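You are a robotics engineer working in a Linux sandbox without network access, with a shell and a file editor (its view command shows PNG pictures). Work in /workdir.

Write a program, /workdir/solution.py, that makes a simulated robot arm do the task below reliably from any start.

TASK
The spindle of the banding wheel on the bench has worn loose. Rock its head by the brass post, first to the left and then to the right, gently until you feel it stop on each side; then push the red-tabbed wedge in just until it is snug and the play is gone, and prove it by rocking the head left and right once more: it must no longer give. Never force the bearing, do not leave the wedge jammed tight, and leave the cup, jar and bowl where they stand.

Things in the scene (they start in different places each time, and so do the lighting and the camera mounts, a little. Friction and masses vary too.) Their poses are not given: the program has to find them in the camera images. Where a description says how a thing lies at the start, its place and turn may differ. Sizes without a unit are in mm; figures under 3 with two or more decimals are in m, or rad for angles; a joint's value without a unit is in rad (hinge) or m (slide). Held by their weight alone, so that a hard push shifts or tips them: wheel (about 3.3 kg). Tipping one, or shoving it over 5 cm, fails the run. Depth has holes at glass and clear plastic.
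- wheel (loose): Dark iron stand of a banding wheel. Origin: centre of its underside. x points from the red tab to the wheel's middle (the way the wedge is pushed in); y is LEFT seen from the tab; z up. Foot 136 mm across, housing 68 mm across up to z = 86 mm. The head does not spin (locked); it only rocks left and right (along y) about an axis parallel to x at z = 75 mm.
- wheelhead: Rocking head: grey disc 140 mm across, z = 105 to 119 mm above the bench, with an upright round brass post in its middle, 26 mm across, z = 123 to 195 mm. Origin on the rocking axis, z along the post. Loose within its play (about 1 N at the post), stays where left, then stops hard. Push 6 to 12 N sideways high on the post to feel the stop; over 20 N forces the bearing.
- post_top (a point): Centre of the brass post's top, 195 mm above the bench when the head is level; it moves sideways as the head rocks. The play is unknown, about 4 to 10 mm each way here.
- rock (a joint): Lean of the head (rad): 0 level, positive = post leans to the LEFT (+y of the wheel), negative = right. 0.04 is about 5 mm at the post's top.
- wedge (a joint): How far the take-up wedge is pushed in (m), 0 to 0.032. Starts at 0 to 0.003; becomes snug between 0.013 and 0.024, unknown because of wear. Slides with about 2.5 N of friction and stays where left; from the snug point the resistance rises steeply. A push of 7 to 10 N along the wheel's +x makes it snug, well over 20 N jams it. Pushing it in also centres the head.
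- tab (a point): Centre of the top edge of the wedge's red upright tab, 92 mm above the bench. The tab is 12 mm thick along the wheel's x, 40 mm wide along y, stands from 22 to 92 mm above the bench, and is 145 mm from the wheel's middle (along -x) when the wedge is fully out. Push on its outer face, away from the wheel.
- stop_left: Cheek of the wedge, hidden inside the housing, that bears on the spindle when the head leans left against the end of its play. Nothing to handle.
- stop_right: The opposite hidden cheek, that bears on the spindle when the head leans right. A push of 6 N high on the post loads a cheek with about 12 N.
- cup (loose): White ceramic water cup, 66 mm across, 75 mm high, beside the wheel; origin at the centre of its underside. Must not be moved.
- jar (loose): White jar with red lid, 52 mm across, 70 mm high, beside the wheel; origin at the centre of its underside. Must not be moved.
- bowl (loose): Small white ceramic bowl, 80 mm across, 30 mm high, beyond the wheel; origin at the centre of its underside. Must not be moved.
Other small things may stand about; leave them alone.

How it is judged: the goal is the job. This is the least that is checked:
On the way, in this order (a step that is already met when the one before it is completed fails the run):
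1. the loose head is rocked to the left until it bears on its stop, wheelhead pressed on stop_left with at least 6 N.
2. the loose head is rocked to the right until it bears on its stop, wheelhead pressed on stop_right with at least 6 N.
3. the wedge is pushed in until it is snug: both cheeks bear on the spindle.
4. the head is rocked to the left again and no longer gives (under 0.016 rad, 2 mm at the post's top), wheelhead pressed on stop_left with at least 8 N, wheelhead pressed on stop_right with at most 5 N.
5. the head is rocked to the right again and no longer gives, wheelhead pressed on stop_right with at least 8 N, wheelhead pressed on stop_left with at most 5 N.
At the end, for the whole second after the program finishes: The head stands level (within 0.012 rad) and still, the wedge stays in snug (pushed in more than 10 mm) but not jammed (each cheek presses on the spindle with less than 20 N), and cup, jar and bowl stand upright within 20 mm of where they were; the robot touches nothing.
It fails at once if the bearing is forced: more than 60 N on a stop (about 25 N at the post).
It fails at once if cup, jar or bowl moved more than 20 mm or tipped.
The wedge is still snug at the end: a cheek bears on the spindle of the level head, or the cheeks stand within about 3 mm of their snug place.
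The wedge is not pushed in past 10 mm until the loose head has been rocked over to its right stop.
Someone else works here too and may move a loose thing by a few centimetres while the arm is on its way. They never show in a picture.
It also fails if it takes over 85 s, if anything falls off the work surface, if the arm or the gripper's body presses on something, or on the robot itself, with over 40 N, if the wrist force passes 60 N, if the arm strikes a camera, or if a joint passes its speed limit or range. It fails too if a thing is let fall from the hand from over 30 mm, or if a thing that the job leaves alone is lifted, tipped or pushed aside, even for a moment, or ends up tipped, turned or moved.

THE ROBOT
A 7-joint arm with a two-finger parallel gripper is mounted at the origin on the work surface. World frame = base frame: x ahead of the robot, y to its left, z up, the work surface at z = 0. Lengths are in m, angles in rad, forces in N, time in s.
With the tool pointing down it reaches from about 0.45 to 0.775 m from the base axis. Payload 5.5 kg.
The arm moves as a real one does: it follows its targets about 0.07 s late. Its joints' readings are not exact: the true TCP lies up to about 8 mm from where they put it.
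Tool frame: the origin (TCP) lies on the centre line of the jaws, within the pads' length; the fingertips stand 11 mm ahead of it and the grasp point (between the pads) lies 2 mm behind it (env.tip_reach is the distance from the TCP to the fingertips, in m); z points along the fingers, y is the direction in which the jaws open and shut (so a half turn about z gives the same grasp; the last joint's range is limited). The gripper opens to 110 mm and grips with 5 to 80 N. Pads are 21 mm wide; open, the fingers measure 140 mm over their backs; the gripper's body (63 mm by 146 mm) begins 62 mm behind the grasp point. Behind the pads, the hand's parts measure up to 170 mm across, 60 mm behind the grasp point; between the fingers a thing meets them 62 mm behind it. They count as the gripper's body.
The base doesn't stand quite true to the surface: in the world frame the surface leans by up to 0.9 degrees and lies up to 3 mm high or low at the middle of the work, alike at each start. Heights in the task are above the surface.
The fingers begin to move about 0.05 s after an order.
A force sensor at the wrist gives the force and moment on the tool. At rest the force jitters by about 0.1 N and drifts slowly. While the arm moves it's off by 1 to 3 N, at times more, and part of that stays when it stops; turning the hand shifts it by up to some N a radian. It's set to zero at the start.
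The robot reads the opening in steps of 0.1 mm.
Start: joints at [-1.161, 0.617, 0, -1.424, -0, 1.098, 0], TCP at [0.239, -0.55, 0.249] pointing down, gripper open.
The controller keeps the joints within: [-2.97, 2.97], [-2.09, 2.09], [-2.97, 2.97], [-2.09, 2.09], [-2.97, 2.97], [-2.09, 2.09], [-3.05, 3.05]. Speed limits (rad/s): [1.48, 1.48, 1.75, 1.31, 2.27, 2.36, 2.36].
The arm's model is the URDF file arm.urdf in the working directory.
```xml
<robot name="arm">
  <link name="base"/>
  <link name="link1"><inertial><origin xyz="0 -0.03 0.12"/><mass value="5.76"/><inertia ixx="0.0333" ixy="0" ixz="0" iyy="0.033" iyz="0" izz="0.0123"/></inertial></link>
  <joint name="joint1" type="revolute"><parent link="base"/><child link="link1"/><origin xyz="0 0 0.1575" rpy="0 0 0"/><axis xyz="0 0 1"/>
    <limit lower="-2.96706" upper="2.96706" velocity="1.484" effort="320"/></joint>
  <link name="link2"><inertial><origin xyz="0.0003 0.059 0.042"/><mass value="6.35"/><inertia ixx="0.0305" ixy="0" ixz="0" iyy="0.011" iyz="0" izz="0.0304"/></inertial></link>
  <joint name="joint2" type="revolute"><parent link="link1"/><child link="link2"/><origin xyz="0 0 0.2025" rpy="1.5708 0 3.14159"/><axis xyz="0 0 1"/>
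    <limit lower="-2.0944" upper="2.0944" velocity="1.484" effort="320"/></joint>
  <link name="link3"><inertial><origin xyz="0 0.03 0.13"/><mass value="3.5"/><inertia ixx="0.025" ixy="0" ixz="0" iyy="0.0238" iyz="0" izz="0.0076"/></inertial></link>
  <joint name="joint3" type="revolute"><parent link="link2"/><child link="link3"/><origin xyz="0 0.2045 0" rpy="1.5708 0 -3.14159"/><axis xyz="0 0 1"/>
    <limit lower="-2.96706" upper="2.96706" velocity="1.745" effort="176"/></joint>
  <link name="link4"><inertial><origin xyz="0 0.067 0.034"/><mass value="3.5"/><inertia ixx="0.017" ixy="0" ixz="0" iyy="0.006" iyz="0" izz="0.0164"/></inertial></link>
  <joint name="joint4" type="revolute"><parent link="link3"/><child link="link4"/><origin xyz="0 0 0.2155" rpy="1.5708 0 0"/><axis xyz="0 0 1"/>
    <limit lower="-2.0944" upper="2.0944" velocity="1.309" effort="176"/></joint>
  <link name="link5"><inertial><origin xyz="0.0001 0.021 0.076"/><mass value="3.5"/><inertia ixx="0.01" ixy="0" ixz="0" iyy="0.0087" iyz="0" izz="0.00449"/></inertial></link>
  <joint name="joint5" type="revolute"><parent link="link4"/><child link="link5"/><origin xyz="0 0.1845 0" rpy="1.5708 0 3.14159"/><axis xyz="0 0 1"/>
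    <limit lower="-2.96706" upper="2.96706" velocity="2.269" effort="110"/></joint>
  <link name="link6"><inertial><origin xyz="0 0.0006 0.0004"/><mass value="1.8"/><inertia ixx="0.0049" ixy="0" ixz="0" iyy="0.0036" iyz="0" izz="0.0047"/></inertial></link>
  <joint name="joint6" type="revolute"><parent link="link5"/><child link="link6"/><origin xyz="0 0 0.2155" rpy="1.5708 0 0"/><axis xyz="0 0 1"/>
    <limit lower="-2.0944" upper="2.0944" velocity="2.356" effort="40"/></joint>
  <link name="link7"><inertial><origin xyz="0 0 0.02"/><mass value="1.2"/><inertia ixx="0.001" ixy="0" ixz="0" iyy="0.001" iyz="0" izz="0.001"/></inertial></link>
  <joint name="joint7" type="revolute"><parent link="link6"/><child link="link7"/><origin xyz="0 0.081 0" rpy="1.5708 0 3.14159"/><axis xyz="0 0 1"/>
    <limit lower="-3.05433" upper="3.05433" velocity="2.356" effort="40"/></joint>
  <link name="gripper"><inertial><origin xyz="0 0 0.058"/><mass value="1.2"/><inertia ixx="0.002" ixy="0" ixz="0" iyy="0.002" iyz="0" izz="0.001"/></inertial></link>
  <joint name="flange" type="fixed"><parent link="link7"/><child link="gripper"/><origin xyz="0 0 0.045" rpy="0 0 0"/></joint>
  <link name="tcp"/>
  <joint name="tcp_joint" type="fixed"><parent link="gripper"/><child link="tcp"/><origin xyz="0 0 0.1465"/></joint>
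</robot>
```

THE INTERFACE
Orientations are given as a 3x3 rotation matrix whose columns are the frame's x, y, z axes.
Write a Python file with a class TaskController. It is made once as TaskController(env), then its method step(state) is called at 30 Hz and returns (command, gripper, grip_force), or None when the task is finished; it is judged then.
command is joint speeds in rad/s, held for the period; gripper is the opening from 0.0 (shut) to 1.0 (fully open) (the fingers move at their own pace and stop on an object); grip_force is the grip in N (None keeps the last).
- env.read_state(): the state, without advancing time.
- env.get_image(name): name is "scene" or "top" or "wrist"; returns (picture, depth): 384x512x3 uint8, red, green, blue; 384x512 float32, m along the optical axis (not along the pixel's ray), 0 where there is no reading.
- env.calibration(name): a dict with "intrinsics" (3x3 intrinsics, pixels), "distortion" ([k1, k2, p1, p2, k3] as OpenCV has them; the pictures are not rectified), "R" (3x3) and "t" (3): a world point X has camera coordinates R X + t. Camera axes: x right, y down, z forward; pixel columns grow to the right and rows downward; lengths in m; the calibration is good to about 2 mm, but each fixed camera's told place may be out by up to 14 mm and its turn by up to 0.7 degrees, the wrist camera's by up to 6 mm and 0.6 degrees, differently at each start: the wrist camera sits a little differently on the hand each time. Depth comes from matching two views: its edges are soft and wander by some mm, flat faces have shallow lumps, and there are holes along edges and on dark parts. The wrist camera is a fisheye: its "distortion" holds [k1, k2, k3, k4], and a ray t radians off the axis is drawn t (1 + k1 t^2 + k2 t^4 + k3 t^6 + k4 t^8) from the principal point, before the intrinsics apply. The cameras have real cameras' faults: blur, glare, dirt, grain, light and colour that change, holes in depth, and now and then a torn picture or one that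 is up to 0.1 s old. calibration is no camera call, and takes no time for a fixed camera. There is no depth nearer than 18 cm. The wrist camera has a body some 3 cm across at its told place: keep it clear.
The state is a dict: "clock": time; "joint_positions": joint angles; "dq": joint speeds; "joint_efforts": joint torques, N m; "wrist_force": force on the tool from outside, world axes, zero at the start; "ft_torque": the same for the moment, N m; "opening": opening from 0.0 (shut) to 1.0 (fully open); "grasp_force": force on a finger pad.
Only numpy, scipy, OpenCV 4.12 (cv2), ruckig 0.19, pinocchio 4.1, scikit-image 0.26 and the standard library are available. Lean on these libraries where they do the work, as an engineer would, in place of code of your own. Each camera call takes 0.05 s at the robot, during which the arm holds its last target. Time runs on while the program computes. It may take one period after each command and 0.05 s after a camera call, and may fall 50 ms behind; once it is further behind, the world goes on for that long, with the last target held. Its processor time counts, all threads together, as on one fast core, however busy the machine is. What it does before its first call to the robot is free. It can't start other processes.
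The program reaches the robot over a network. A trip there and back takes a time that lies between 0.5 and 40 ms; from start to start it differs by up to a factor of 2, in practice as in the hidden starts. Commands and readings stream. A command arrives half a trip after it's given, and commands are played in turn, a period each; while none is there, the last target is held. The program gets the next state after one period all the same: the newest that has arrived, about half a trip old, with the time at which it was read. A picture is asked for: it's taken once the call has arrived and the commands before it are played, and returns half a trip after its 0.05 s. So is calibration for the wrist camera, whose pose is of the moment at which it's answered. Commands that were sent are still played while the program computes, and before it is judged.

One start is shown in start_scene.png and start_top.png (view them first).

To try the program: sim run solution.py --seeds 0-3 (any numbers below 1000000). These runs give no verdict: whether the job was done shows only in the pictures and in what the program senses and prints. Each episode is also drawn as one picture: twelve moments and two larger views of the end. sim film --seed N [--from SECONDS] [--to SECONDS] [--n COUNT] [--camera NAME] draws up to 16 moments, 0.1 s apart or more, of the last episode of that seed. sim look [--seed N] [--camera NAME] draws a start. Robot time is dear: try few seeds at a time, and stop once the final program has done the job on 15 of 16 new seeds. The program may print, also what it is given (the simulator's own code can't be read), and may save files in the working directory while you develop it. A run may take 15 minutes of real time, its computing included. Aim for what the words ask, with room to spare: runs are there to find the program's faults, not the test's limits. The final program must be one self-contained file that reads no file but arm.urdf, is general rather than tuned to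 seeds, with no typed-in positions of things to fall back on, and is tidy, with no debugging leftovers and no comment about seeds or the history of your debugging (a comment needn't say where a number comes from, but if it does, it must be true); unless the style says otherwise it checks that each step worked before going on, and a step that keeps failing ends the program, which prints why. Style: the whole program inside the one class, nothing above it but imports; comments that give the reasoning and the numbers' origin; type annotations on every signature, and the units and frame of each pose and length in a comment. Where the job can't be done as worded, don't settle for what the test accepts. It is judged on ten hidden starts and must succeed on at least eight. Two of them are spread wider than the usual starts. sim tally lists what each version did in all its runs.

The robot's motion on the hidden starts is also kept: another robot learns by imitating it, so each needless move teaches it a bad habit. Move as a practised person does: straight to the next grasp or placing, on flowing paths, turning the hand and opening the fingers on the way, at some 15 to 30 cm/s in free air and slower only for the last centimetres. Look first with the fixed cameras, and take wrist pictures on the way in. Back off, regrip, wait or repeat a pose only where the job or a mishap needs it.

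View /workdir/start_scene.png

View /workdir/start_top.png

```bash
cd /workdir; ls -la; sim --help; cat arm.urdf | head -5; nproc; python -V
```

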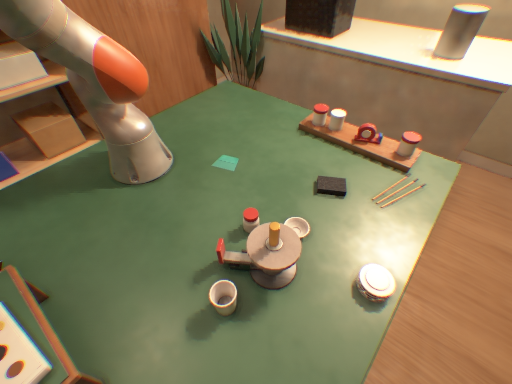

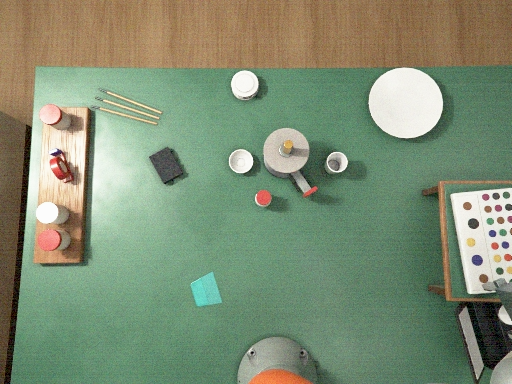

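```text
total 624
drwxr-xr-x  3 agent agent   4096 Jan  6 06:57 .
drwxr-xr-x 23 root  root    4096 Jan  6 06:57 ..
-rw-r--r--  1 agent agent   3287 Jan  1  1970 arm.urdf
drwxr-xr-x  2 agent agent   4096 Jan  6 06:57 pics
-rw-r--r--  1 agent agent 230802 Jan  1  1970 start_scene.png
-rw-r--r--  1 agent agent 387523 Jan  1  1970 start_top.png
usage: sim [-h] {run,look,film,tally} ...

positional arguments:
  {run,look,film,tally}

options:
  -h, --help            show this help message and exit
<robot name="arm">
  <link name="base"/>
  <link name="link1"><inertial><origin xyz="0 -0.03 0.12"/><mass value="5.76"/><inertia ixx="0.0333" ixy="0" ixz="0" iyy="0.033" iyz="0" izz="0.0123"/></inertial></link>
  <joint name="joint1" type="revolute"><parent link="base"/><child link="link1"/><origin xyz="0 0 0.1575" rpy="0 0 0"/><axis xyz="0 0 1"/>
    <limit lower="-2.96706" upper="2.96706" velocity="1.484" effort="320"/></joint>
4
Python 3.13.15
```

```bash
cd /workdir; for c in run look film tally; do sim $c -h; done; ls pics; python -c "import cv2, pinocchio, ruckig, matplotlib; print('ok')"
```

```text
usage: sim run [-h] [--seeds SEEDS] [--film] program

positional arguments:
  program

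options:
  -h, --help     show this help message and exit
  --seeds SEEDS
  --film
usage: sim look [-h] [--seed SEED] [--camera CAMERA]

options:
  -h, --help       show this help message and exit
  --seed SEED
  --camera CAMERA
usage: sim film [-h] [--seed SEED] [--from START] [--to STOP] [--n N]
                [--camera CAMERA]

options:
  -h, --help       show this help message and exit
  --seed SEED
  --from START
  --to STOP
  --n N
  --camera CAMERA
usage: sim tally [-h] [program]

positional arguments:
  program

options:
  -h, --help  show this help message and exit
Traceback (most recent call last):
  File "<string>", line 1, in <module>
    import cv2, pinocchio, ruckig, matplotlib; print('ok')
    ^^^^^^^^^^^^^^^^^^^^^^^^^^^^^^^^^^^^^^^^^
ModuleNotFoundError: No module named 'matplotlib'
```

```bash
cd /workdir; mkdir -p data; cat > probe.py <<'E'
import numpy as np, pickle, time, os
class TaskController:
    def __init__(self, env):
        self.env=env
    def step(self, s):
        e=self.env; d={'state':s}
        for n in ('scene','top','wrist'):
            d[n]=[e.get_image(n) for _ in range(2)]; d[n+'_cal']=e.calibration(n)
        print(s, e.tip_reach, [a for a in dir(e) if not a.startswith('_')])
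        k=len(os.listdir('data'))
        pickle.dump(d,open(f'data/p_{time.time():.3f}.pkl','wb'))
        return None
E
sim run probe.py --seeds 0-7; ls data pics
```

```text
seed 0: ran (1.61 s)
  peaks (forces smoothed over 0.04 s; joint_speed as a share of its limit): {'wrist_N': 0.03, 'joint_speed': 0.0}
  printed:
    {'clock': 0.0, 'joint_positions': array([-1.16100368e+00,  6.17298126e-01,  6.93403661e-06, -1.42439825e+00,
           -1.70961885e-07,  1.09829170e+00,  6.95161082e-06]), 'dq': array([-2.00377246e-03, -8.76035462e-04, -1.67583295e-03,  2.13864593e-05,
            1.03917675e-03,  3.83828248e-03,  2.72302996e-04]), 'joint_efforts': array([-4.54175851e-01, -6.03927266e+01, -6.05523937e-01,  2.45839439e+01,
           -6.51764945e-01,  3.54420770e-02,  9.35289454e-03]), 'wrist_force': array([0., 0., 0.]), 'ft_torque': array([-0.00168512, -0.00109   , -0.00253469]), 'grasp_force': 0.0, 'opening': 1.0000180995475114} 0.011 ['PlanningError', 'calibration', 'get_image', 'read_state', 'tip_reach']
seed 1: ran (1.61 s)
  peaks (forces smoothed over 0.04 s; joint_speed as a share of its limit): {'wrist_N': 0.03, 'joint_speed': 0.0}
  printed:
    {'clock': 0.0, 'joint_positions': array([-1.16099928e+00,  6.17302159e-01,  7.97465200e-07, -1.42440263e+00,
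            1.07206111e-06,  1.09830334e+00, -1.74584973e-06]), 'dq': array([-0.00170127, -0.00010778,  0.00227096,  0.001811  ,  0.00129885,
            0.00226803,  0.00086497]), 'joint_efforts': array([-4.52814164e-01, -6.03825944e+01, -6.00652996e-01,  2.45960052e+01,
           -6.42739267e-01,  3.93335703e-02,  9.19425078e-03]), 'wrist_force': array([0., 0., 0.]), 'ft_torque': array([ 0.00250125, -0.00572275,  0.00169313]), 'grasp_force': 0.0, 'opening': 1.0000180995475114} 0.011 ['PlanningError', 'calibration', 'get_image', 'read_state', 'tip_reach']
seed 2: ran (1.61 s)
  peaks (forces smoothed over 0.04 s; joint_speed as a share of its limit): {'wrist_N': 0.03, 'joint_speed': 0.0}
  printed:
    {'clock': 0.0, 'joint_positions': array([-1.16099336e+00,  6.17302310e-01,  3.62754262e-06, -1.42439866e+00,
           -3.71533012e-06,  1.09830687e+00,  1.18666877e-06]), 'dq': array([ 0.00135447,  0.0007176 ,  0.00127714, -0.00148675,  0.00104348,
            0.0012125 ,  0.00022551]), 'joint_efforts': array([-4.54358641e-01, -6.03918946e+01, -6.15796443e-01,  2.45838334e+01,
           -6.48989108e-01,  3.61297383e-02, -1.60673423e-03]), 'wrist_force': array([0., 0., 0.]), 'ft_torque': array([ 0.00062993,  0.0032864 , -0.00178989]), 'grasp_force': 0.0, 'opening': 1.0000180995475114} 0.011 ['PlanningError', 'calibration', 'get_image', 'read_state', 'tip_reach']
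seed 3: ran (1.61 s)
  peaks (forces smoothed over 0.04 s; joint_speed as a share of its limit): {'wrist_N': 0.03, 'joint_speed': 0.0}
  printed:
    {'clock': 0.0, 'joint_positions': array([-1.16099763e+00,  6.17301518e-01, -7.67423652e-07, -1.42439916e+00,
            6.99436143e-06,  1.09830102e+00,  2.57419998e-06]), 'dq': array([ 2.74644957e-04,  1.12588284e-03, -3.70826866e-04, -1.00509404e-03,
            4.12423760e-05, -5.60911110e-04, -4.42654970e-05]), 'joint_efforts': array([-4.44071767e-01, -6.03875678e+01, -6.10506507e-01,  2.45745801e+01,
           -6.49252528e-01,  4.20107496e-02,  1.13088944e-02]), 'wrist_force': array([0., 0., 0.]), 'ft_torque': array([-0.00166469, -0.00231422, -0.00353885]), 'grasp_force': 0.0, 'opening': 1.0000180995475114} 0.011 ['PlanningError', 'calibration', 'get_image', 'read_state', 'tip_reach']
seed 4: ran (1.61 s)
  peaks (forces smoothed over 0.04 s; joint_speed as a share of its limit): {'wrist_N': 0.03, 'joint_speed': 0.0}
  printed:
    {'clock': 0.0, 'joint_positions': array([-1.16099825e+00,  6.17302344e-01,  2.38498064e-06, -1.42439563e+00,
            1.98995608e-06,  1.09830072e+00, -6.97464086e-06]), 'dq': array([-5.33203118e-04, -9.37929931e-04, -9.12298085e-04,  5.09270921e-04,
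            8.34645445e-04,  2.83395619e-04, -4.96291488e-05]), 'joint_efforts': array([-4.50722507e-01, -6.04000947e+01, -6.14209160e-01,  2.45856915e+01,
           -6.53861813e-01,  4.94686373e-02, -4.06127017e-03]), 'wrist_force': array([0., 0., 0.]), 'ft_torque': array([ 0.00657312, -0.00472109,  0.00705878]), 'grasp_force': 0.0, 'opening': 1.0000180995475114} 0.011 ['PlanningError', 'calibration', 'get_image', 'read_state', 'tip_reach']
seed 5: ran (1.61 s)
  peaks (forces smoothed over 0.04 s; joint_speed as a share of its limit): {'wrist_N': 0.03, 'joint_speed': 0.0}
  printed:
    {'clock': 0.0, 'joint_positions': array([-1.16099730e+00,  6.17297678e-01,  1.24081464e-06, -1.42440587e+00,
            2.82585793e-06,  1.09829520e+00, -8.30738535e-06]), 'dq': array([-9.49748789e-04, -1.85303170e-03,  6.66484331e-04, -1.08618593e-05,
            9.53091728e-04, -1.91130277e-03, -1.24902449e-03]), 'joint_efforts': array([-4.46496372e-01, -6.04025556e+01, -6.04922794e-01,  2.45699163e+01,
           -6.55690201e-01,  3.36134108e-02,  1.34877120e-02]), 'wrist_force': array([0., 0., 0.]), 'ft_torque': array([-0.0005555 ,  0.00148691,  0.00238353]), 'grasp_force': 0.0, 'opening': 1.0000180995475114} 0.011 ['PlanningError', 'calibration', 'get_image', 'read_state', 'tip_reach']
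seed 6: ran (1.6 s)
  peaks (forces smoothed over 0.04 s; joint_speed as a share of its limit): {'wrist_N': 0.03, 'joint_speed': 0.0}
  printed:
    {'clock': 0.0, 'joint_positions': array([-1.16100408e+00,  6.17296956e-01,  1.08187937e-06, -1.42440105e+00,
           -5.17767651e-06,  1.09830611e+00, -6.94004946e-07]), 'dq': array([ 0.00020129, -0.00109988, -0.00062273,  0.00066229,  0.00046229,
            0.00015701,  0.00014628]), 'joint_efforts': array([-4.42129869e-01, -6.03831194e+01, -6.05091527e-01,  2.45857615e+01,
           -6.60167384e-01,  4.13233938e-02,  2.12011241e-03]), 'wrist_force': array([0., 0., 0.]), 'ft_torque': array([0.0028918 , 0.00105236, 0.00134124]), 'grasp_force': 0.0, 'opening': 1.0000180995475114} 0.011 ['PlanningError', 'calibration', 'get_image', 'read_state', 'tip_reach']
seed 7: ran (1.61 s)
  peaks (forces smoothed over 0.04 s; joint_speed as a share of its limit): {'wrist_N': 0.03, 'joint_speed': 0.0}
  printed:
    {'clock': 0.0, 'joint_positions': array([-1.16100247e+00,  6.17302494e-01,  1.44314631e-07, -1.42440756e+00,
            2.02542814e-06,  1.09829662e+00, -9.25300335e-07]), 'dq': array([ 0.00015856,  0.0001623 ,  0.00173505, -0.00116419,  0.00080355,
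            0.0015071 , -0.0008243 ]), 'joint_efforts': array([-4.33385482e-01, -6.03989204e+01, -6.21943020e-01,  2.45951378e+01,
           -6.54606793e-01,  2.45488771e-02,  1.00975934e-02]), 'wrist_force': array([0., 0., 0.]), 'ft_torque': array([-0.00352995,  0.00236395,  0.0064041 ]), 'grasp_force': 0.0, 'opening': 1.0000180995475114} 0.011 ['PlanningError', 'calibration', 'get_image', 'read_state', 'tip_reach']
8 run
data:
p_1799218704.310.pkl
p_1799218704.368.pkl
p_1799218704.639.pkl
p_1799218704.794.pkl
p_1799218708.435.pkl
p_1799218709.016.pkl
p_1799218709.030.pkl
p_1799218709.102.pkl

pics:
```

```bash
cd /workdir; cat > v.py <<'E'
import pickle,glob,cv2,numpy as np
np.set_printoptions(precision=4,suppress=True)
D=[pickle.load(open(f,'rb')) for f in sorted(glob.glob('data/p_*'))]
for d in D[:2]:
  for n in ('scene','top','wrist'):
    c=d[n+'_cal'];print(n,c, 'pos',-np.array(c['R']).T@c['t'])
for n in ('scene','top'):
  im=[d[n][0][0][...,::-1] for d in D]
  cv2.imwrite(f'm_{n}.png',np.vstack([np.hstack(im[:3]),np.hstack(im[3:6]),np.hstack(im[6:8]+[D[0]['wrist'][0][0][...,::-1]])]))
E
python v.py
```

View /workdir/m_top.png

View /workdir/m_scene.png

```text
scene {'intrinsics': array([[263.6089,   0.    , 255.5   ],
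       [  0.    , 263.6089, 191.5   ],
       [  0.    ,   0.    ,   1.    ]]), 'distortion': array([-0.0091,  0.0116,  0.    ,  0.    ,  0.    ]), 'R': array([[ 0.7719,  0.6355,  0.0161],
       [ 0.4564, -0.5363, -0.71  ],
       [-0.4426,  0.5554, -0.704 ]]), 't': array([-0.468 , -0.1304,  1.0676])} pos [ 0.8933 -0.3654  0.6666]
top {'intrinsics': array([[400.16,   0.  , 253.18],
       [  0.  , 400.16, 190.7 ],
       [  0.  ,   0.  ,   1.  ]]), 'distortion': array([0.069, 0.   , 0.   , 0.   , 0.   ]), 'R': array([[-0.0196, -0.9998, -0.0078],
       [-0.9877,  0.0206, -0.155 ],
       [ 0.1552,  0.0047, -0.9879]]), 't': array([0.079 , 0.5621, 1.2161])} pos [0.3681 0.0617 1.2891]
wrist {'intrinsics': array([[171.152,   0.   , 257.868],
       [  0.   , 171.44 , 183.788],
       [  0.   ,   0.   ,   1.   ]]), 'distortion': array([-0.018 , -0.0067,  0.0014, -0.0001]), 'R': array([[-0.9172, -0.3984,  0.0007],
       [-0.3777,  0.8701,  0.3167],
       [-0.1268,  0.2902, -0.9485]]), 't': array([0.0157, 0.5264, 0.5718])} pos [ 0.2857 -0.6177  0.3756]
scene {'intrinsics': array([[263.6089,   0.    , 255.5   ],
       [  0.    , 263.6089, 191.5   ],
       [  0.    ,   0.    ,   1.    ]]), 'distortion': array([-0.0091,  0.0116,  0.    ,  0.    ,  0.    ]), 'R': array([[ 0.7487,  0.663 ,  0.0013],
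       [ 0.4911, -0.5533, -0.6728],
       [-0.4453,  0.5043, -0.7399]]), 't': array([-0.4484, -0.1711,  1.0906])} pos [ 0.9054 -0.3473  0.6924]
top {'intrinsics': array([[400.16,   0.  , 253.18],
       [  0.  , 400.16, 190.7 ],
       [  0.  ,   0.  ,   1.  ]]), 'distortion': array([0.069, 0.   , 0.   , 0.   , 0.   ]), 'R': array([[ 0.0236, -0.9997, -0.0014],
       [-0.9924, -0.0233, -0.1206],
       [ 0.1206,  0.0043, -0.9927]]), 't': array([0.051 , 0.554 , 1.2451])} pos [0.3985 0.0585 1.3029]
wrist {'intrinsics': array([[171.152,   0.   , 257.868],
       [  0.   , 171.44 , 183.788],
       [  0.   ,   0.   ,   1.   ]]), 'distortion': array([-0.018 , -0.0067,  0.0014, -0.0001]), 'R': array([[-0.9172, -0.3984,  0.0007],
       [-0.3777,  0.8701,  0.3167],
       [-0.1268,  0.2902, -0.9485]]), 't': array([0.0157, 0.5264, 0.5718])} pos [ 0.2857 -0.6177  0.3756]
```

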